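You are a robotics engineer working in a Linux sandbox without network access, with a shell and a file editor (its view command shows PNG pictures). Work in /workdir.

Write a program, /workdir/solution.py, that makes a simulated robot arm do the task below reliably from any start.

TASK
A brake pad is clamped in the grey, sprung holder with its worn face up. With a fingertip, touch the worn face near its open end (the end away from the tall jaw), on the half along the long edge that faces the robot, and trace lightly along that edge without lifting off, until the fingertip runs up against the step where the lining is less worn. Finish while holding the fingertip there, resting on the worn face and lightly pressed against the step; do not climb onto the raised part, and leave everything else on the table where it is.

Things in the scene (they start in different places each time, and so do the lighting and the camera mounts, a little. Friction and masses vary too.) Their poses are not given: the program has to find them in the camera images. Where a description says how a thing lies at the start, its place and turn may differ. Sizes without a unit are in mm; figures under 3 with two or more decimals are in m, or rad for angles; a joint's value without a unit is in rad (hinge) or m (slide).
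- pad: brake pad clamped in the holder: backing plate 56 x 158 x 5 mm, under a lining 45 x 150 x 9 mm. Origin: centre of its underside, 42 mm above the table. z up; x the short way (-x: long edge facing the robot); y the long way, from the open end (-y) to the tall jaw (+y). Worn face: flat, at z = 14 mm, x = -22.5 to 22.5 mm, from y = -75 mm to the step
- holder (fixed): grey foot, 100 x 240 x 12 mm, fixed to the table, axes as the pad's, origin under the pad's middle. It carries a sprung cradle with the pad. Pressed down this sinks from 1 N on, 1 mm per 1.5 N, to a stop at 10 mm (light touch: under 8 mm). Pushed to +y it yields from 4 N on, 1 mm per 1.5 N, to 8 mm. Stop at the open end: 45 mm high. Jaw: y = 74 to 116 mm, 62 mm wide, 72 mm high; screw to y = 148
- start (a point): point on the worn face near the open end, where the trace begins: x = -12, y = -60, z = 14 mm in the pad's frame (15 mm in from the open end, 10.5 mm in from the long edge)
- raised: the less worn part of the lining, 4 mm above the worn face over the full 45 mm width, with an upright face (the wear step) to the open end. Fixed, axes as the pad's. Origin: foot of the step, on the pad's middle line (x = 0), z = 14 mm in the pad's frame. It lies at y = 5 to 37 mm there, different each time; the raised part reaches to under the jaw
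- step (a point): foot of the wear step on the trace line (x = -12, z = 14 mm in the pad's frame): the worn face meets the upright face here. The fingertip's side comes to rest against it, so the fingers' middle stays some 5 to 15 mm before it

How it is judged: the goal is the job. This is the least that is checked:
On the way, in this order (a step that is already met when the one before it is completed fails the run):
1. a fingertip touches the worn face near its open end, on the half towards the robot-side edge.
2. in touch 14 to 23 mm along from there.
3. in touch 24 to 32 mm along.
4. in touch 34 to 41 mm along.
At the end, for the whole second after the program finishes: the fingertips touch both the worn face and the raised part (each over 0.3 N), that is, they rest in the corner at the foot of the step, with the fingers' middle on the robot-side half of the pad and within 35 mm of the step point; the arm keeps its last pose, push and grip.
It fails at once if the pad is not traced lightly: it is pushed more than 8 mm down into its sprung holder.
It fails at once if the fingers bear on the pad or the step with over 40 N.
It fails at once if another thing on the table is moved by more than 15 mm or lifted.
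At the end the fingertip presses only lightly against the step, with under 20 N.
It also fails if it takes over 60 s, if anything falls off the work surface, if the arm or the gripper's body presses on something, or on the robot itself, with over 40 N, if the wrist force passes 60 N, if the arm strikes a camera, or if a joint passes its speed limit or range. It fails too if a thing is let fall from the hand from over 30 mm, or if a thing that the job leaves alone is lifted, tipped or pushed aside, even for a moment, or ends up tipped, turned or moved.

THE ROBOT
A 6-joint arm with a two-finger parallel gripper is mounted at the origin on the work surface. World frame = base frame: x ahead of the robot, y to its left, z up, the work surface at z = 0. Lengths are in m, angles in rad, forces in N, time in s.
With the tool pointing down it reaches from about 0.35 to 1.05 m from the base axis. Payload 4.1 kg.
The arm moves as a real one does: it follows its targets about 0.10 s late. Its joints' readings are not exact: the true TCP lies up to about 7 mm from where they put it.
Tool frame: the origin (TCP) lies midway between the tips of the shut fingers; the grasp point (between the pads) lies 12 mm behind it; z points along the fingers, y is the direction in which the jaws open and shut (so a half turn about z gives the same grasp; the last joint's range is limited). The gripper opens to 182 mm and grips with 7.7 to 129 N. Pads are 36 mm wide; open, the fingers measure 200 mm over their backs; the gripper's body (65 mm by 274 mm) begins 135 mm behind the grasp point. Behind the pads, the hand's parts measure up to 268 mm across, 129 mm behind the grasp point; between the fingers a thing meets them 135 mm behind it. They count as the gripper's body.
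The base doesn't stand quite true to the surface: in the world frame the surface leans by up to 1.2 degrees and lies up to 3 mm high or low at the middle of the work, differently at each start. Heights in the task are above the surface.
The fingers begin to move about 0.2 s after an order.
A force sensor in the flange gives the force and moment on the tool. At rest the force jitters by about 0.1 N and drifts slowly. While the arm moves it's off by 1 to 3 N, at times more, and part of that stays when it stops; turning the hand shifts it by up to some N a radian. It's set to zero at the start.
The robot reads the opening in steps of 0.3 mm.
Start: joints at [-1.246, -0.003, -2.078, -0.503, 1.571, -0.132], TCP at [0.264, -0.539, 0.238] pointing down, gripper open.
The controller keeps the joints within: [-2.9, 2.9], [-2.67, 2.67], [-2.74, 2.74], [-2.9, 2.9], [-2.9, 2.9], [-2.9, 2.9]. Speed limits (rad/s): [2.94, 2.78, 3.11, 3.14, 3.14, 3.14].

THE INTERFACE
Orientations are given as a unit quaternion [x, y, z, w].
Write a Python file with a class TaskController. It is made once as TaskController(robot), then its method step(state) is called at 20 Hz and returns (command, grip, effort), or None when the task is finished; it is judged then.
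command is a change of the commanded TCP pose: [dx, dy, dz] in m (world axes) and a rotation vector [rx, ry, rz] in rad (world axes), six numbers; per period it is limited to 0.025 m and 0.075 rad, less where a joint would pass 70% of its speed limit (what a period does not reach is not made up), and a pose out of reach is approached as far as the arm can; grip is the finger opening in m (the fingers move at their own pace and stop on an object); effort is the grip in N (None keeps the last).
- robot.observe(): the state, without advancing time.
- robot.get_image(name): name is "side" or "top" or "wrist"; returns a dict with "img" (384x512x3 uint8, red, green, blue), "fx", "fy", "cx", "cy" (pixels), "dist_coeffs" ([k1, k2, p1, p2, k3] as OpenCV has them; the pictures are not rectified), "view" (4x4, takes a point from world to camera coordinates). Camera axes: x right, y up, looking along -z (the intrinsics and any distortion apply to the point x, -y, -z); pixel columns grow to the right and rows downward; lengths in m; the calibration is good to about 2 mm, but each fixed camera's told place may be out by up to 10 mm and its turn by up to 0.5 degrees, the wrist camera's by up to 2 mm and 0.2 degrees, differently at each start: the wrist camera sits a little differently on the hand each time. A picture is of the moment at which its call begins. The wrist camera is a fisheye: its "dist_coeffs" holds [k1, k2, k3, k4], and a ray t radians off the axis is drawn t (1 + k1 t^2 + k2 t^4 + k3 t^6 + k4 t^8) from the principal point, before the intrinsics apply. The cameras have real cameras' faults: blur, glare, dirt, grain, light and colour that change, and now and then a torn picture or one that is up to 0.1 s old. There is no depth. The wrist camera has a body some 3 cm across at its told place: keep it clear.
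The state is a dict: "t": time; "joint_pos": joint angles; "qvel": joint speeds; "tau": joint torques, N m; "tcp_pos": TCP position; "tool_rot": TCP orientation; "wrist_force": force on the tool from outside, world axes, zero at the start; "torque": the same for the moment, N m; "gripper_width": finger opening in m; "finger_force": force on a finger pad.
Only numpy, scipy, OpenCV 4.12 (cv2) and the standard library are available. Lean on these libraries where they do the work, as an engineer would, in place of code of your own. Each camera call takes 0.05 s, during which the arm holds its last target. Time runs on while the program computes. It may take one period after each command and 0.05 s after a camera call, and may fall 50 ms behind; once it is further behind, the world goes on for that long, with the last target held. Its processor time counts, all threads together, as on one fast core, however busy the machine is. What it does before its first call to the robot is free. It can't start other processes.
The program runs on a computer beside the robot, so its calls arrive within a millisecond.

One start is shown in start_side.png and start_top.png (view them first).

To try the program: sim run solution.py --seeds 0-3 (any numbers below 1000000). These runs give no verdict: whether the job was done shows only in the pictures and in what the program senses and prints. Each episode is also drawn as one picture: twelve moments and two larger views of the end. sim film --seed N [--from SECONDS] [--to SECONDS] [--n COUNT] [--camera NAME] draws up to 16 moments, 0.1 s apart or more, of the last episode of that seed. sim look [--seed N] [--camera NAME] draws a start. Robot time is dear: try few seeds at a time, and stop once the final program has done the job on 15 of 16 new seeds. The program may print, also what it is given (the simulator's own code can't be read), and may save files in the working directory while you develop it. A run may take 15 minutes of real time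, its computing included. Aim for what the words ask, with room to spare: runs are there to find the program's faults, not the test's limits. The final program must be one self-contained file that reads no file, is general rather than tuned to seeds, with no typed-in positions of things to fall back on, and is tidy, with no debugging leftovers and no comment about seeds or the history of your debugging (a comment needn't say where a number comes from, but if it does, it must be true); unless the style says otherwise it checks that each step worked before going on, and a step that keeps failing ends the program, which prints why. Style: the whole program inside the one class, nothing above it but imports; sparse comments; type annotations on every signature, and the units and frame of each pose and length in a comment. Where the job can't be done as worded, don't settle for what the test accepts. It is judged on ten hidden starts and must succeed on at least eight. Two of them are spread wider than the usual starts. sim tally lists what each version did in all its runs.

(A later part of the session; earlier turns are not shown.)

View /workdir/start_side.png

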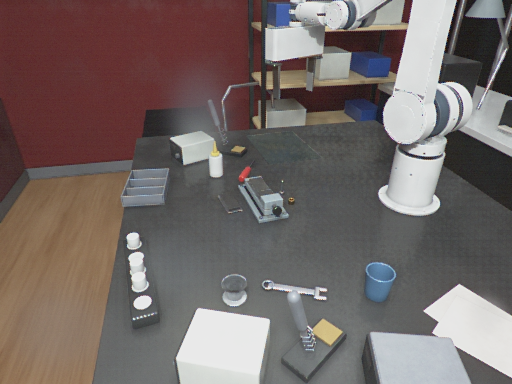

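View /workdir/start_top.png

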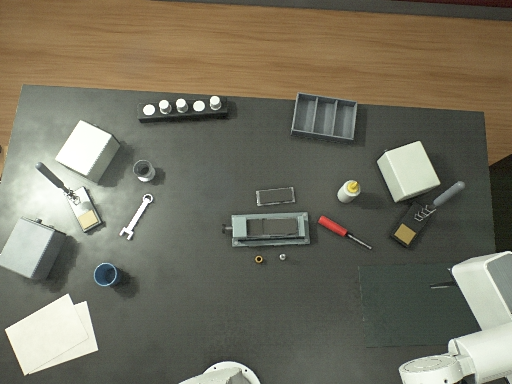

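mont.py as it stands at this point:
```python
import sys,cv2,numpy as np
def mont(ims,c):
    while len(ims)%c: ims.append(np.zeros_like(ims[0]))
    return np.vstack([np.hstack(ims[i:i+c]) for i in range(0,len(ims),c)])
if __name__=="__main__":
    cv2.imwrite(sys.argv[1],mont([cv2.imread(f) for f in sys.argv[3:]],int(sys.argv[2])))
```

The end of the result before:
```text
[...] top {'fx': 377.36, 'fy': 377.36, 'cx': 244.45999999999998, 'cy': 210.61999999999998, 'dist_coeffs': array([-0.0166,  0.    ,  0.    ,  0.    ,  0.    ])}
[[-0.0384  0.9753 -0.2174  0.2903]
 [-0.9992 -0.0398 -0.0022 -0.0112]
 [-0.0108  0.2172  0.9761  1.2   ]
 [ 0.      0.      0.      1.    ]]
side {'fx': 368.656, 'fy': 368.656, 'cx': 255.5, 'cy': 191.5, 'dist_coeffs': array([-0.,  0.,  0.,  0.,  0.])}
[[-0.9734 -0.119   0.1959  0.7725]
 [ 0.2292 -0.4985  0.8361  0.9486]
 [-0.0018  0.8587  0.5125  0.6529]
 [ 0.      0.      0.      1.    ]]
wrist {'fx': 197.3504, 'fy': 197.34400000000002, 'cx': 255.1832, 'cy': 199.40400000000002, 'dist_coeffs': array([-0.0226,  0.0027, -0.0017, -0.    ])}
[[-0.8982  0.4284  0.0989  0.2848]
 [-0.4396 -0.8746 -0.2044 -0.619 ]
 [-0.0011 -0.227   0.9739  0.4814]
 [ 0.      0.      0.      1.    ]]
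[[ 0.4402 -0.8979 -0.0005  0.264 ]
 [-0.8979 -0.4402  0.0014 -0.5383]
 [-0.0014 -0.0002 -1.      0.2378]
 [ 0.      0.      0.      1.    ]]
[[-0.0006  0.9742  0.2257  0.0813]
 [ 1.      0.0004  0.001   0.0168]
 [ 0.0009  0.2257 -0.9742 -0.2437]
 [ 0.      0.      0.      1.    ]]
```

```bash
cd /workdir; i=0; for k in 36820 29529 78212 27546 16719 5512 50258 8072 46757 67489 35161 62569 100; do mv d/a_$k.pkl d/s$i.pkl; i=$((i+1)); done
cat > util.py <<'E'
import numpy as np,cv2,pickle
from mont import mont
np.set_printoptions(precision=4,suppress=True,linewidth=170)
def proj(c,P):
    q=P@c['view'][:3,:3].T+c['view'][:3,3]; x=q[...,0]/-q[...,2]; y=q[...,1]/q[...,2]; k=c['dist_coeffs']; r=np.hypot(x,y)+1e-12
    if len(k)==4:
        t=np.arctan(r); s=t*(1+k[0]*t**2+k[1]*t**4+k[2]*t**6+k[3]*t**8)/r
    else: s=1+k[0]*r*r+k[1]*r**4
    return np.stack([c['fx']*x*s+c['cx'],c['fy']*y*s+c['cy']],-1)
E
python3 -c "
from util import *
o=[]
for s,(u,v) in zip([0,1,3,4,7,12],[(268,228),(200,190),(232,240),(228,218),(235,232),(212,215)]):
  d=pickle.load(open(f'd/s{s}.pkl','rb'))
  im=np.mean([c['img'] for c in d['top']],0).astype('uint8')[...,::-1]
  o.append(cv2.resize(im[v-40:v+40,u-60:u+60],None,fx=6,fy=6,interpolation=cv2.INTER_CUBIC))
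  c=d['top'][0];T=np.linalg.inv(c['view']);r=T[:3,:3]@[(u-c['cx'])/c['fx'],-(v-c['cy'])/c['fy'],-1];print(s,T[:3,3]+r*(0.03-T[2,3])/r[2])
cv2.imwrite('m.png',mont(o,2))
"
```

View /workdir/m.png

```text
0 [ 0.5021 -0.1004  0.03  ]
1 [0.6247 0.1319 0.03  ]
3 [0.439  0.0257 0.03  ]
4 [0.5258 0.0423 0.03  ]
7 [0.4819 0.0183 0.03  ]
12 [0.5465 0.0807 0.03  ]
```

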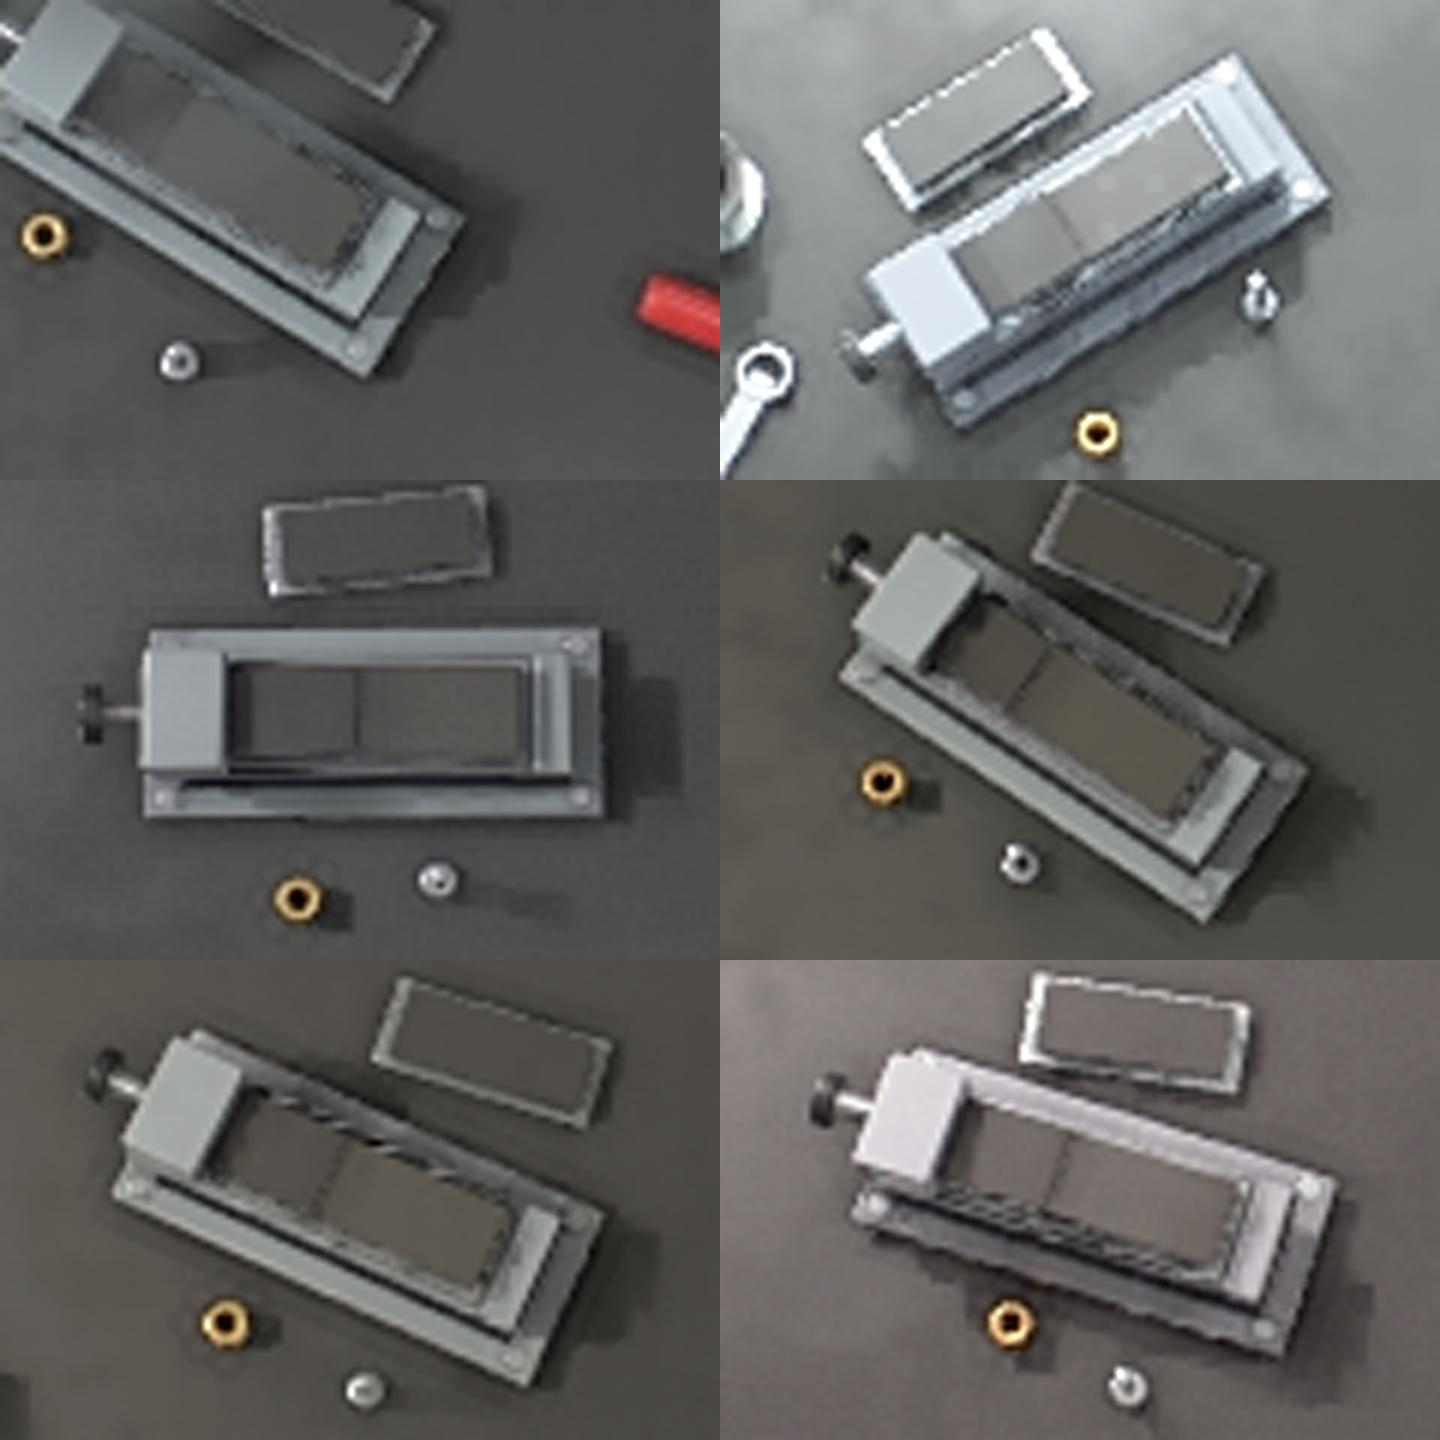

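```bash
cd /workdir; cat > coarse.py <<'E'
from util import *
import time
# half width, y0, y1, z, polarity(+1 inside brighter)
RECTS=[(.05,-.12,.12,.012,1),(.0225,-.075,.074,.056,-1),(.031,.074,.116,.072,1)]
def coarse(c,gray):
    cell=.003;n=340;mid=np.array([.6,0.])
    g=(np.arange(n)-(n-1)/2)*cell
    X,Y=np.meshgrid(g+mid[0],g+mid[1])
    layers=[]
    for r in RECTS:
        uv=proj(c,np.stack([X,Y,np.full_like(X,r[3])],-1)).astype('f4')
        layers.append(cv2.remap(gray,uv,None,cv2.INTER_LINEAR,borderMode=cv2.BORDER_REPLICATE))
    L=cv2.GaussianBlur(np.dstack(layers),(0,0),.8)
    res=[]
    for yaw in np.radians(np.arange(-180,180,3)):
        M=cv2.getRotationMatrix2D(((n-1)/2,)*2,np.degrees(yaw),1)
        W=cv2.warpAffine(L,M,(n,n),borderMode=cv2.BORDER_REPLICATE)
        S=np.zeros((n,n),'f4');tw=0
        for k,(h,y0,y1,z,pol) in enumerate(RECTS):
            I=np.ascontiguousarray(W[...,k])
            gx=cv2.Sobel(I,-1,1,0,scale=1/8);gy=cv2.Sobel(I,-1,0,1,scale=1/8)
            ex=cv2.blur(gx,(1,int((y1-y0)/cell)|1));ey=cv2.blur(gy,(int(2*h/cell)|1,1))
            ex=pol*ex/(abs(ex)+3);ey=pol*ey/(abs(ey)+3)
            for e,x,y,s in((ex,-h,(y0+y1)/2,1),(ex,h,(y0+y1)/2,-1),(ey,0,y0,1),(ey,0,y1,-1)):
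                S+=np.roll(np.maximum(s*e,-.5*s*e),(-round(y/cell),-round(x/cell)),(0,1));tw+=1
        S/=tw
        for _ in range(3):
            j,i=np.unravel_index(S.argmax(),S.shape)
            cs,sn=np.cos(yaw),np.sin(yaw)
            res.append((S[j,i],mid[0]+cs*g[i]-sn*g[j],mid[1]+sn*g[i]+cs*g[j],yaw))
            cv2.circle(S,(int(i),int(j)),8,0,-1)
    res=np.array(sorted(res,reverse=True));b=res[0]
    sec=next(r for r in res if np.hypot(*(r[1:3]-b[1:3]))>.025 or abs(r[3]-b[3])>.2)
    return b,sec
def draw(im,c,p,rects,sc=1,off=(0,0)):
    x,y,z0,yaw=p;cs,sn=np.cos(yaw),np.sin(yaw)
    for h,y0,y1,z,*_ in rects:
        C=np.array([[-h,y0],[h,y0],[h,y1],[-h,y1],[-h,y0]]);P=np.vstack([np.linspace(C[i],C[i+1],10) for i in range(4)])
        W=np.c_[x+cs*P[:,0]-sn*P[:,1],y+sn*P[:,0]+cs*P[:,1],np.full(len(P),z+z0)]
        for q in (proj(c,W)-off+.5)*sc-.5: cv2.circle(im,(int(round(q[0])),int(round(q[1]))),1 if sc>1 else 0,(0,0,255),-1)
if __name__=='__main__':
    o=[]
    for s in range(13):
        d=pickle.load(open(f'd/s{s}.pkl','rb'));im=np.median([c['img'] for c in d['top']],0)
        t=time.process_time();b,sec=coarse(d['top'][0],im.mean(2).astype('f4'));print(s,b,sec,time.process_time()-t)
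        im=im.astype('u1')[...,::-1].copy();draw(im,d['top'][0],(b[1],b[2],0,b[3]),RECTS);o.append(im[130:330,100:350])
    cv2.imwrite('m.png',mont(o,5))
E
python3 coarse.py
```

View /workdir/m.png

```text
0 [ 0.7203  0.5425 -0.0252 -0.576 ] [0.6193 0.9053 0.2322 0.576 ] 0.73124794
1 [0.8287 0.6309 0.1235 0.5236] [ 0.7723  0.6294  0.1261 -2.618 ] 0.74069356
2 [ 0.7641  0.526   0.0562 -0.4712] [0.6489 0.5562 0.3949 0.6807] 0.7097075399999999
3 [0.7533 0.4424 0.0211 0.1047] [ 0.6525  0.4457  0.0185 -3.0369] 0.7598412000000003
4 [ 0.7606  0.5326  0.0495 -0.4712] [0.6723 0.53   0.0437 2.5656] 0.7985177889999999
5 [ 0.7648  0.6361  0.0478 -0.2618] [0.6672 0.6357 0.0468 2.8274] 0.7991492900000008
6 [ 0.7755  0.5112  0.0591 -0.1047] [0.6761 0.5105 0.0582 2.9845] 0.7979531999999994
7 [ 0.7635  0.486   0.0229 -0.3142] [0.6529 0.4813 0.0215 2.7751] 0.7457602899999998
8 [0.7776 0.4317 0.2024 0.3142] [ 0.6512  0.4317  0.2024 -2.8274] 0.77761396
9 [ 0.83    0.5771 -0.0122  0.3142] [ 0.7503  0.5771 -0.0122 -2.8274] 0.7871404469999996
10 [ 0.746   0.6836  0.0071 -0.4189] [0.6353 0.6826 0.0068 2.6704] 0.7269129500000009
11 [ 0.7074  0.4944  0.099  -0.576 ] [0.594  0.4927 0.0965 2.5656] 0.7298005800000009
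12 [ 0.7943  0.553   0.0743 -0.3665] [0.6935 0.5502 0.0754 2.7751] 0.8014208099999998
```

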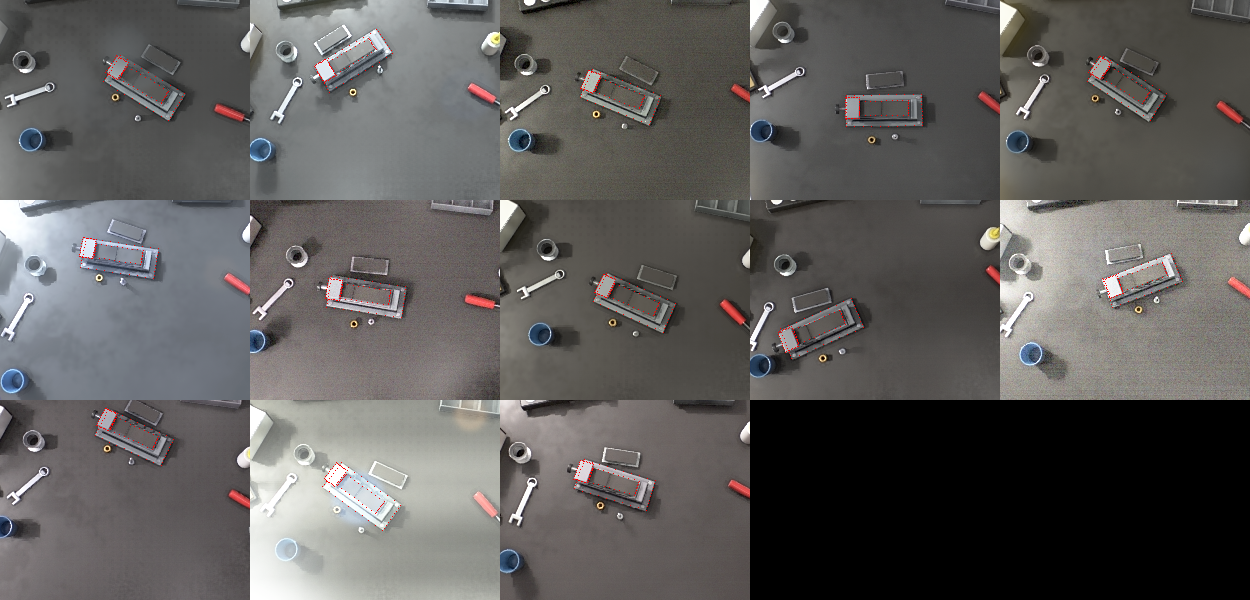

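```bash
cd /workdir; { echo "import numpy as np,cv2,pickle"; echo "from scipy.spatial.transform import Rotation as R"; sed -n '/^def proj/,$p' util.py; sed -n '/^RECTS/,/return b,sec/p' coarse.py; cat <<'E'
class TaskController:
    def __init__(s, robot): s.r=robot; s.g=None; s.log=[]; s.tag=''
    def step(s, st):
        s.st=st
        if s.g is None:
            s.p=st['tcp_pos'].copy(); s.R=R.from_quat(st['tool_rot']); s.g=s.run()
        s.log.append((s.tag,s.p.copy(),st))
        c=next(s.g,None)
        if c is None: return None
        s.p=s.p+c[:3]; s.R=R.from_rotvec(c[3:])*s.R
        return c,0.,30.
    def move(s,p,Rt,v):
        d=np.r_[p-s.p,(Rt*s.R.inv()).as_rotvec()]
        n=int(max(np.linalg.norm(d[:3])/v,np.linalg.norm(d[3:])/.6,.5)*20)
        u=np.linspace(0,1,n+1);u=u*u*(3-2*u)
        for k in np.diff(u): yield d*k
    def wait(s,n):
        for _ in range(n): yield np.zeros(6)
    def run(s):
        top=[s.r.get_image('top') for _ in range(3)]
        b,_=coarse(top[0],np.median([c['img'] for c in top],0).mean(2).astype('f4'))
        Rp=R.from_euler('z',b[3]);o=np.array([b[1],b[2],0]);Rt=Rp*R.from_euler('x',np.pi)
        D={'top':top,'b':b,'v':[]}
        for i,q in enumerate([(-.07,0,.16),(-.06,-.02,.10),(-.012,-.06,.085)]):
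            s.tag=f'm{i}'
            yield from s.move(o+Rp.apply(q),Rt,.2 if i==0 else .08); yield from s.wait(10)
            D['v'].append((s.st,[s.r.get_image('wrist') for _ in range(3)]))
        s.tag='m';yield from s.move(o+Rp.apply((0,-.05,.075)),Rt,.05); s.tag='w';yield from s.wait(12)
        if TOUCH:
            f0=s.st['wrist_force'];s.tag='down'
            while s.st['wrist_force'][2]-f0[2]<4 and s.p[2]>.04: yield np.array([0,0,-.0003,0,0,0])
            s.tag='w';yield from s.wait(15);s.tag='slide'
            for _ in range(130):
                if Rp.inv().apply(s.st['wrist_force']-f0)[1]<-9: break
                yield np.r_[Rp.apply([0,.0007,0]),0,0,0]
            s.tag='w';yield from s.wait(20)
        D['log']=s.log
        k=int(abs(top[0]['view'][0][3])*1e7)%100000
        pickle.dump(D,open(f'/workdir/d/w_{k}.pkl','wb'));print(k)
TOUCH=True
E
} > c1.py; sim run c1.py --seeds 0-2; sed -i 's/^TOUCH=True/TOUCH=False/' c1.py; sim run c1.py --seeds 8-11; ls pics
```

```text
seed 0: ran (19.32 s, 0.47 s of it while the program computed)
  peaks (forces smoothed over 0.04 s; joint_speed as a share of its limit): {'wrist_N': 12.06, 'joint_speed': 0.22}
  printed:
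    36820
seed 1: ran (16.25 s, 0.5 s of it while the program computed)
  peaks (forces smoothed over 0.04 s; joint_speed as a share of its limit): {'wrist_N': 12.86, 'joint_speed': 0.21}
  printed:
    29529
seed 2: ran (19.73 s, 0.48 s of it while the program computed)
  peaks (forces smoothed over 0.04 s; joint_speed as a share of its limit): {'wrist_N': 13.89, 'joint_speed': 0.24}
  printed:
    78212
seed 0 drawn, picture: /workdir/pics/film_16_0.png
seed 1 drawn, picture: /workdir/pics/film_16_1.png
seed 2 drawn, picture: /workdir/pics/film_16_2.png
3 run
seed 8: ran (10.24 s, 0.49 s of it while the program computed)
  peaks (forces smoothed over 0.04 s; joint_speed as a share of its limit): {'wrist_N': 1.55, 'joint_speed': 0.28}
  printed:
    46757
seed 9: ran (9.39 s, 0.49 s of it while the program computed)
  peaks (forces smoothed over 0.04 s; joint_speed as a share of its limit): {'wrist_N': 1.49, 'joint_speed': 0.21}
  printed:
    67489
seed 10: ran (9.95 s, 0.5 s of it while the program computed)
  peaks (forces smoothed over 0.04 s; joint_speed as a share of its limit): {'wrist_N': 1.74, 'joint_speed': 0.2}
  printed:
    35161
seed 11: ran (10.08 s, 0.48 s of it while the program computed)
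  peaks (forces smoothed over 0.04 s; joint_speed as a share of its limit): {'wrist_N': 1.95, 'joint_speed': 0.25}
  printed:
    62569
seed 8 drawn, picture: /workdir/pics/film_20_8.png
seed 9 drawn, picture: /workdir/pics/film_20_9.png
seed 10 drawn, picture: /workdir/pics/film_20_10.png
seed 11 drawn, picture: /workdir/pics/film_20_11.png
4 run
film_16_0.png
film_16_1.png
film_16_2.png
film_20_10.png
film_20_11.png
film_20_8.png
film_20_9.png
look_1.png
look_10.png
look_11.png
look_12.png
look_13.png
look_2.png
look_3.png
look_4.png
look_5.png
look_6.png
look_7.png
look_8.png
look_9.png
```

```bash
cd /workdir; i=0; for k in 36820 29529 78212 27546 16719 5512 50258 8072 46757 67489 35161 62569 100; do [ -f d/w_$k.pkl ] && mv d/w_$k.pkl d/w$i.pkl; i=$((i+1)); done
python3 -c "
from util import *
from scipy.spatial.transform import Rotation as R
o=[]
for s in (0,1,9,11):
  d=pickle.load(open(f'd/w{s}.pkl','rb'))
  for st,v in d['v']: o.append(v[0]['img'][...,::-1])
cv2.imwrite('m.png',mont(o,3))
for s in (0,1,2):
  d=pickle.load(open(f'd/w{s}.pkl','rb'));b=d['b'];Ri=R.from_euler('z',-b[3]);o=np.array([b[1],b[2],0]);print('seed',s)
  for i,(t,p,st) in enumerate(d['log']):
    if i%(16 if t[:1]=='m' else 6)==0: print(t,round(st['t'],2),(Ri.apply(p-o)*1e3).round(1),(Ri.apply(st['tcp_pos']-p)*1e3).round(1),Ri.apply(st['wrist_force']).round(1),Ri.apply(st['torque']).round(2),round(st['finger_force'],1))
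"
```

View /workdir/m.png

View /workdir/pics/film_16_0.png

```text
seed 0
 0.0 [  45.9 -581.9  237.8] [0. 0. 0.] [0. 0. 0.] [ 0. -0.  0.] 0.0
m0 1.42 [  24.9 -476.8  223.7] [  4.1 -20.    3.5] [-1.5 -1.1 -1.5] [-0.06  0.04  0.01] 0.0
m0 2.22 [ -19.4 -254.1  194. ] [  5.1 -27.3   4.6] [-3.4 -3.7 -0. ] [-0.07  0.11  0.02] 0.0
m0 3.02 [-59.4 -53.1 167.1] [ -2.2 -19.    0.5] [-3.6 -4.9  0.4] [-0.06  0.18  0.02] 0.0
m0 3.82 [-70.  -0. 160.] [-0.5  0.1  0.4] [-3.9 -3.2 -0.8] [-0.11  0.15  0.03] 0.0
m1 4.77 [-62.3 -15.4 113.9] [ 1.   7.9 13.7] [-4.2 -4.6 -0.1] [-0.1   0.16  0.03] 0.0
m2 5.72 [-59.5 -20.4  99.8] [-0.2 -0.1  0.3] [-3.8 -3.1 -0.3] [-0.08  0.14  0.03] 0.0
m2 6.52 [-12. -60.  85.] [-0.2 -1.   0.1] [-4.2 -4.1 -0.6] [-0.14  0.1   0.04] 0.0
m 7.47 [ -2.6 -52.2  77.2] [-0.3 -5.8  5. ] [-4.2 -3.  -0.3] [-0.12  0.12  0.03] 0.0
w 7.67 [  0. -50.  75.] [ 0.6 -2.1  0.2] [-4.2 -2.4 -1.2] [-0.04  0.12  0.03] 0.0
w 7.97 [  0. -50.  75.] [ 0.4 -0.7 -0.1] [-4.  -2.7 -0.4] [-0.08  0.14  0.03] 0.0
down 8.27 [  0.  -50.   74.7] [ 0.4 -0.6  0.2] [-4.1 -2.4 -0.2] [-0.08  0.14  0.03] 0.0
down 8.57 [  0.  -50.   72.9] [ 2.1 -0.1  3.2] [-4.1 -2.6 -0.5] [-0.09  0.16  0.03] 0.0
down 8.87 [  0.  -50.   71.1] [2.6 0.6 3.6] [-4.6 -2.9 -0.5] [-0.08  0.17  0.03] 0.0
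down 9.17 [  0.  -50.   69.3] [2.7 0.6 3. ] [-3.9 -3.4  0.3] [-0.1   0.12  0.03] 0.0
down 9.47 [  0.  -50.   67.5] [ 0.6 -0.   1.4] [-3.8 -3.2 -0. ] [-0.1   0.15  0.03] 0.0
down 9.77 [  0.  -50.   65.7] [ 0.4 -0.1  1.3] [-4.1 -3.5  0.1] [-0.11  0.14  0.02] 0.0
down 10.07 [  0.  -50.   63.9] [ 0.3 -0.1  1.3] [-4.  -3.4  0.3] [-0.1   0.15  0.04] 0.0
down 10.37 [  0.  -50.   62.1] [ 0.3 -0.1  1.2] [-3.9 -3.5  0.4] [-0.1   0.14  0.03] 0.0
down 10.67 [  0.  -50.   60.3] [ 0.3 -0.1  1.3] [-4.2 -3.1  1.9] [-0.14  0.31  0.03] 0.5
down 10.97 [  0.  -50.   58.5] [ 0.4 -0.1  1.3] [-6.6 -3.1  3.9] [-0.19  0.78  0.04] 1.9
w 11.27 [  0.  -50.   58.5] [ 0.4 -0.1  0.7] [-6.6 -3.3  4.5] [-0.16  0.76  0.04] 2.3
w 11.57 [  0.  -50.   58.5] [ 0.4 -0.1  0.7] [-6.6 -3.3  4.5] [-0.15  0.76  0.04] 2.3
slide 11.87 [  0.  -47.9  58.5] [ 0.2 -1.9  0.7] [-3.2 -7.   4.3] [-1.06 -0.25 -0.  ] 2.3
slide 12.17 [ -0.  -43.7  58.5] [-2.3 -2.5 -0.8] [-0.  -7.6  6.1] [-1.31 -1.03 -0.02] 3.5
slide 12.47 [ -0.  -39.5  58.5] [-4.1 -3.8 -1.9] [-2.4 -8.7  8.5] [-1.75 -0.63 -0.02] 4.3
slide 12.77 [ -0.  -35.3  58.5] [-4.1 -3.8 -2. ] [-4.6 -9.8  8.6] [-2.03  0.16 -0.02] 4.4
slide 13.07 [ -0.  -31.1  58.5] [-3.7 -3.7 -1.7] [-4.1 -9.4  8.4] [-1.97  0.22 -0.01] 4.2
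slide 13.37 [ -0.  -26.9  58.5] [-3.3 -3.6 -1.4] [ -5.1 -10.1   7.7] [-1.91  0.26 -0.  ] 4.0
slide 13.67 [ -0.  -22.7  58.5] [-2.9 -3.4 -1.1] [-4.6 -9.6  7.2] [-1.82  0.26  0.  ] 3.8
slide 13.97 [ -0.  -18.5  58.5] [-2.6 -3.4 -1. ] [-5.  -9.6  7.8] [-1.78  0.06  0.02] 3.7
slide 14.27 [ -0.  -14.3  58.5] [-2.7 -3.4 -1. ] [-4.5 -9.9  7.4] [-1.81  0.11  0.01] 3.8
slide 14.57 [ -0.  -10.1  58.5] [-2.7 -3.5 -1. ] [ -4.1 -10.1   7.6] [-1.85  0.11  0.01] 3.8
slide 14.87 [-0.  -5.9 58.5] [-2.7 -3.5 -1. ] [-4.2 -9.8  6.9] [-1.85  0.11  0.01] 3.9
slide 15.17 [-0.  -1.7 58.5] [-2.6 -3.5 -1. ] [ -5.  -10.    7.7] [-1.87  0.12  0.01] 3.9
slide 15.47 [-0.   2.5 58.5] [-2.6 -3.5 -1.1] [ -4.4 -10.    7.3] [-1.9   0.12  0.01] 3.9
slide 15.77 [-0.   6.7 58.5] [-2.6 -3.5 -1.1] [-3.7 -9.2  7.5] [-1.88  0.1   0.01] 4.0
slide 16.07 [-0.  10.9 58.5] [-2.6 -3.6 -1.1] [-4.  -9.5  7.6] [-1.9   0.12  0.01] 4.0
slide 16.37 [-0.  15.1 58.5] [-2.6 -3.6 -1.1] [ -4.4 -10.6   8.1] [-1.95  0.14  0.02] 4.1
slide 16.67 [-0.  19.3 58.5] [-2.6 -3.6 -1.1] [-4.6 -9.5  7.9] [-1.94  0.12  0.02] 4.1
slide 16.97 [-0.  23.5 58.5] [-2.6 -3.6 -1.1] [ -3.9 -10.6   7.6] [-1.98  0.1   0.01] 4.1
w 17.27 [-0.  24.2 58.5] [-2.6 -2.4 -1.2] [ -3.7 -11.9   8.2] [-2.55 -0.02 -0.01] 4.9
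w 17.57 [-0.  24.2 58.5] [-2.6 -2.4 -1.2] [ -3.7 -12.    8. ] [-2.55 -0.02 -0.01] 4.9
w 17.87 [-0.  24.2 58.5] [-2.6 -2.4 -1.2] [ -3.6 -12.2   8.3] [-2.55 -0.01  0.  ] 4.9
seed 1
 0.0 [-648.6 -389.7  237.8] [0. 0. 0.] [0. 0. 0.] [0.01 0.   0.  ] 0.0
m0 1.45 [-571.8 -337.9  227.4] [-14.9 -10.4   3. ] [ 2.8  0.2 -0.7] [-0.01  0.02  0.02] 0.0
m0 2.25 [-396.4 -219.8  203.9] [-22.6 -15.    4.1] [ 6.2  1.6 -1. ] [ 0.01 -0.01  0.08] 0.0
m0 3.05 [-205.5  -91.3  178.2] [-24.5  -8.7   0.4] [ 4.2  3.3 -1.5] [ 0.05 -0.04  0.12] 0.0
m0 3.85 [-82.   -8.1 161.6] [-10.1  -3.9   1.2] [ 6.8  7.3 -0.8] [ 0.06 -0.1   0.14] 0.0
m0 4.65 [-70.  -0. 160.] [-0.2 -0.2  0.5] [ 5.1  7.3 -0.2] [ 0.04 -0.03  0.14] 0.0
m1 5.6 [-60. -20. 100.] [1.2 1.3 2.8] [ 5.4  8.5 -1.1] [ 0.01 -0.03  0.16] 0.0
m2 6.55 [-44.8 -32.7  95.3] [-11.    8.1   2.5] [5.3 9.6 0.6] [0.12 0.07 0.16] 0.0
m2 7.35 [-12. -60.  85.] [ 0.4 -0.7  0.3] [4.5 7.4 0.3] [ 0.04 -0.03  0.14] 0.0
w 8.3 [  0. -50.  75.] [-1.5 -1.1 -0.4] [5.2 8.  0.4] [ 0.07 -0.06  0.14] 0.0
w 8.6 [  0. -50.  75.] [-0.4 -0.1 -0. ] [5.1 7.6 0.1] [ 0.04 -0.03  0.14] 0.0
down 8.9 [  0.  -50.   74.4] [-0.2 -0.1  0.8] [4.9 7.4 0.3] [ 0.04 -0.04  0.14] 0.0
down 9.2 [  0.  -50.   72.6] [ 0.9 -0.7  2.9] [5.5 7.2 0.6] [ 0.04 -0.03  0.14] 0.0
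down 9.5 [  0.  -50.   70.8] [ 0.9 -0.7  2.1] [5.5 7.4 0. ] [ 0.04 -0.03  0.14] 0.0
down 9.8 [  0. -50.  69.] [ 1.3 -1.2  2.4] [5.  7.5 1.3] [ 0.04 -0.02  0.14] 0.0
down 10.1 [  0.  -50.   67.2] [ 1.6 -1.7  2.8] [5.4 7.5 0.2] [ 0.05 -0.03  0.15] 0.0
down 10.4 [  0.  -50.   65.4] [ 0.4 -1.   1.7] [5.8 7.2 0.2] [ 0.04 -0.03  0.13] 0.0
down 10.7 [  0.  -50.   63.6] [-0.1 -0.7  1.3] [5.9 7.4 0.5] [ 0.04 -0.04  0.15] 0.0
down 11.0 [  0.  -50.   61.8] [-0.2 -0.7  1.3] [6.  7.  0.3] [ 0.05 -0.03  0.14] 0.0
down 11.3 [  0. -50.  60.] [-0.2 -0.6  1.2] [ 5.7  7.3 -0. ] [ 0.04 -0.03  0.14] 0.0
down 11.6 [  0.  -50.   58.2] [-0.2 -0.6  1.2] [5.8 7.3 0.2] [ 0.04 -0.04  0.14] 0.0
down 11.9 [  0.  -50.   56.4] [-0.2 -0.7  1.3] [5.  7.5 1.5] [0.14 0.16 0.13] 0.5
down 12.2 [  0.  -50.   54.6] [-0.2 -0.7  1.3] [3.3 8.3 3.9] [0.38 0.7  0.13] 1.9
w 12.5 [  0.  -50.   54.3] [-0.2 -0.7  0.7] [2.7 8.5 5.5] [0.43 0.83 0.13] 2.5
w 12.8 [  0.  -50.   54.3] [-0.2 -0.7  0.7] [2.7 8.4 5.8] [0.42 0.83 0.14] 2.5
slide 13.1 [  0.  -48.6  54.3] [-0.2 -2.1  0.7] [2.6 8.3 5.7] [0.43 0.83 0.14] 2.5
slide 13.4 [  0.  -44.4  54.3] [ 0.2 -2.8  0. ] [5.6 1.3 6.6] [-1.52  0.02  0.18] 3.1
slide 13.7 [  0.  -40.2  54.3] [ 0.1 -2.9 -1.1] [ 6.1 -0.1  7.3] [-2.03 -0.07  0.19] 3.9
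w 14.0 [  0.  -36.7  54.3] [-0.  -2.5 -2.1] [ 6.  -2.   8.9] [-2.57 -0.02  0.2 ] 4.6
w 14.3 [  0.  -36.7  54.3] [-0.  -1.7 -1.9] [ 5.7 -1.6  8.9] [-2.5   0.08  0.19] 4.5
w 14.6 [  0.  -36.7  54.3] [-0.  -1.7 -1.9] [ 5.7 -1.5  8.8] [-2.5   0.07  0.21] 4.5
w 14.9 [  0.  -36.7  54.3] [-0.  -1.7 -1.9] [ 5.7 -1.4  8.8] [-2.5   0.08  0.21] 4.5
seed 2
 0.0 [  36.5 -648.7  237.8] [0. 0. 0.] [0. 0. 0.] [-0.  0.  0.] 0.0
m0 1.43 [  20.7 -552.8  226.3] [  3.1 -18.5   3. ] [ 1.2 -1.1 -1.6] [-0.03 -0.    0.01] 0.0
m0 2.23 [ -14.3 -339.1  200.6] [  6.5 -28.2   6. ] [-1.3  1.  -0.7] [ 0.    0.01 -0.01] 0.0
m0 3.03 [ -50.6 -118.4  174.2] [  2.9 -22.7   5.3] [0.9 0.8 1.1] [0.05 0.   0.01] 0.0
m0 3.83 [-69.7  -1.8 160.2] [-1.3 -5.3  0.4] [-1.1  1.6  0.9] [ 0.08 -0.01 -0.01] 0.0
m1 4.78 [-68.4  -3.1 150.6] [ 1.4  4.9 10.5] [-0.2  1.3  0. ] [-0.02  0.06 -0.  ] 0.0
m1 5.58 [-60. -20. 100.] [0.5 1.3 0.7] [-1.3  1.3  0.5] [-0.01  0.01 -0.01] 0.0
m2 6.53 [-27.2 -47.3  89.7] [-11.3   4.3   0.8] [ 1.6  1.5 -0.2] [-0.01  0.02 -0.01] 0.0
m2 7.33 [-12. -60.  85.] [ 0.4 -1.4  0.1] [-0.7  1.4  0. ] [-0.   -0.   -0.01] 0.0
w 8.28 [  0. -50.  75.] [ 0.4 -0.7 -0.2] [-0.5  1.1  0.4] [ 0.   -0.   -0.01] 0.0
w 8.58 [  0. -50.  75.] [ 0.3 -0.6 -0.2] [-0.4  1.1  0.2] [ 0.    0.   -0.01] 0.0
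down 8.88 [  0.  -50.   73.2] [ 1.8 -0.1  2.7] [ 0.  1. -0.] [ 0.    0.01 -0.  ] 0.0
down 9.18 [  0.  -50.   71.4] [2.9 0.3 4. ] [ 0.1  0.8 -0.5] [ 0.01  0.02 -0.  ] 0.0
down 9.48 [  0.  -50.   69.6] [2.8 0.7 3. ] [0.  0.9 0.6] [ 0.02 -0.06  0.  ] 0.0
down 9.78 [  0.  -50.   67.8] [ 0.5 -0.1  1.4] [-0.4  1.   0.5] [-0.01  0.01 -0.  ] 0.0
down 10.08 [  0. -50.  66.] [ 0.3 -0.1  1.3] [-0.2  1.1  0.1] [ 0.01  0.01 -0.  ] 0.0
down 10.38 [  0.  -50.   64.2] [ 0.3 -0.1  1.3] [-0.4  1.2  0. ] [ 0.  0. -0.] 0.0
down 10.68 [  0.  -50.   62.4] [ 0.3 -0.1  1.2] [-0.2  1.3 -0.2] [-0.    0.   -0.01] 0.0
down 10.98 [  0.  -50.   60.6] [ 0.3 -0.1  1.2] [ 0.3  0.9 -0.1] [0.01 0.01 0.  ] 0.0
down 11.28 [  0.  -50.   58.8] [ 0.3 -0.1  1.2] [-0.5  1.2  0.8] [-0.01  0.01 -0.  ] 0.0
down 11.58 [  0. -50.  57.] [ 0.3 -0.1  1.3] [-1.3  0.5  2.1] [-0.07  0.37 -0.  ] 1.2
w 11.88 [  0.  -50.   55.8] [ 0.3 -0.1  0.8] [-1.8  0.8  5.1] [-0.01  0.57  0.01] 2.4
w 12.18 [  0.  -50.   55.8] [ 0.3 -0.1  0.7] [-2.1  0.9  5.5] [-0.02  0.61  0.01] 2.4
w 12.48 [  0.  -50.   55.8] [ 0.3 -0.1  0.7] [-2.   0.9  5.4] [-0.02  0.61  0.02] 2.4
slide 12.78 [ -0.  -46.5  55.8] [-0.6 -2.2  0.4] [ 3.3 -1.4  5.6] [-0.85 -1.02 -0.05] 2.7
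slide 13.08 [ -0.  -42.3  55.8] [-3.  -3.9 -1.2] [ 5.5 -3.6  7.7] [-1.28 -1.59 -0.06] 4.0
slide 13.38 [ -0.  -38.1  55.8] [-4.  -4.7 -1.9] [ 0.6 -7.   8.7] [-2.05 -0.27 -0.06] 4.5
slide 13.68 [ -0.  -33.9  55.8] [-4.  -4.6 -1.9] [-0.3 -6.1  8.7] [-2.08  0.08 -0.05] 4.5
slide 13.98 [ -0.  -29.7  55.8] [-3.6 -4.5 -1.6] [-0.8 -5.9  8. ] [-1.99  0.12 -0.06] 4.3
slide 14.28 [ -0.  -25.5  55.8] [-3.1 -4.3 -1.3] [-1.  -5.7  7.6] [-1.9   0.13 -0.05] 4.1
slide 14.58 [ -0.  -21.3  55.8] [-2.7 -4.1 -1. ] [-1.6 -5.   7.8] [-1.82  0.13 -0.05] 3.9
slide 14.88 [ -0.  -17.1  55.8] [-2.7 -4.2 -1. ] [-0.4 -5.8  7.7] [-1.86 -0.07 -0.05] 4.0
slide 15.18 [ -0.  -12.9  55.8] [-2.7 -4.3 -1.1] [-1.3 -5.8  8.2] [-1.89 -0.06 -0.06] 4.1
slide 15.48 [-0.  -8.7 55.8] [-2.7 -4.3 -1.1] [-0.5 -6.   9.4] [-1.92 -0.06 -0.06] 4.1
slide 15.78 [-0.  -4.5 55.8] [-2.7 -4.3 -1.1] [-0.7 -5.9  8.7] [-1.93 -0.06 -0.06] 4.2
slide 16.08 [-0.  -0.3 55.8] [-2.6 -4.3 -1.1] [-0.9 -6.   9. ] [-1.96 -0.06 -0.06] 4.2
slide 16.38 [-0.   3.9 55.8] [-2.6 -4.4 -1.1] [-0.2 -6.5  8.6] [-1.97 -0.05 -0.06] 4.3
slide 16.68 [-0.   8.1 55.8] [-2.6 -4.4 -1.1] [-0.6 -6.5  8. ] [-1.99 -0.05 -0.04] 4.3
slide 16.98 [-0.  12.3 55.8] [-2.6 -4.4 -1.1] [-0.1 -6.7  8. ] [-2.01 -0.04 -0.04] 4.4
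slide 17.28 [-0.  16.5 55.8] [-2.6 -4.4 -1.1] [-0.3 -6.5  8.6] [-2.04 -0.06 -0.04] 4.4
w 17.58 [-0.  18.6 55.8] [-2.5 -3.8 -1.4] [-0.5 -9.5  8.8] [-2.88  0.05 -0.08] 5.9
w 17.88 [-0.  18.6 55.8] [-2.5 -3.8 -1.4] [-0.6 -9.6  8.6] [-2.91  0.05 -0.08] 5.9
w 18.18 [-0.  18.6 55.8] [-2.5 -3.8 -1.4] [-0.6 -9.6  8.6] [-2.91  0.06 -0.09] 5.9
```

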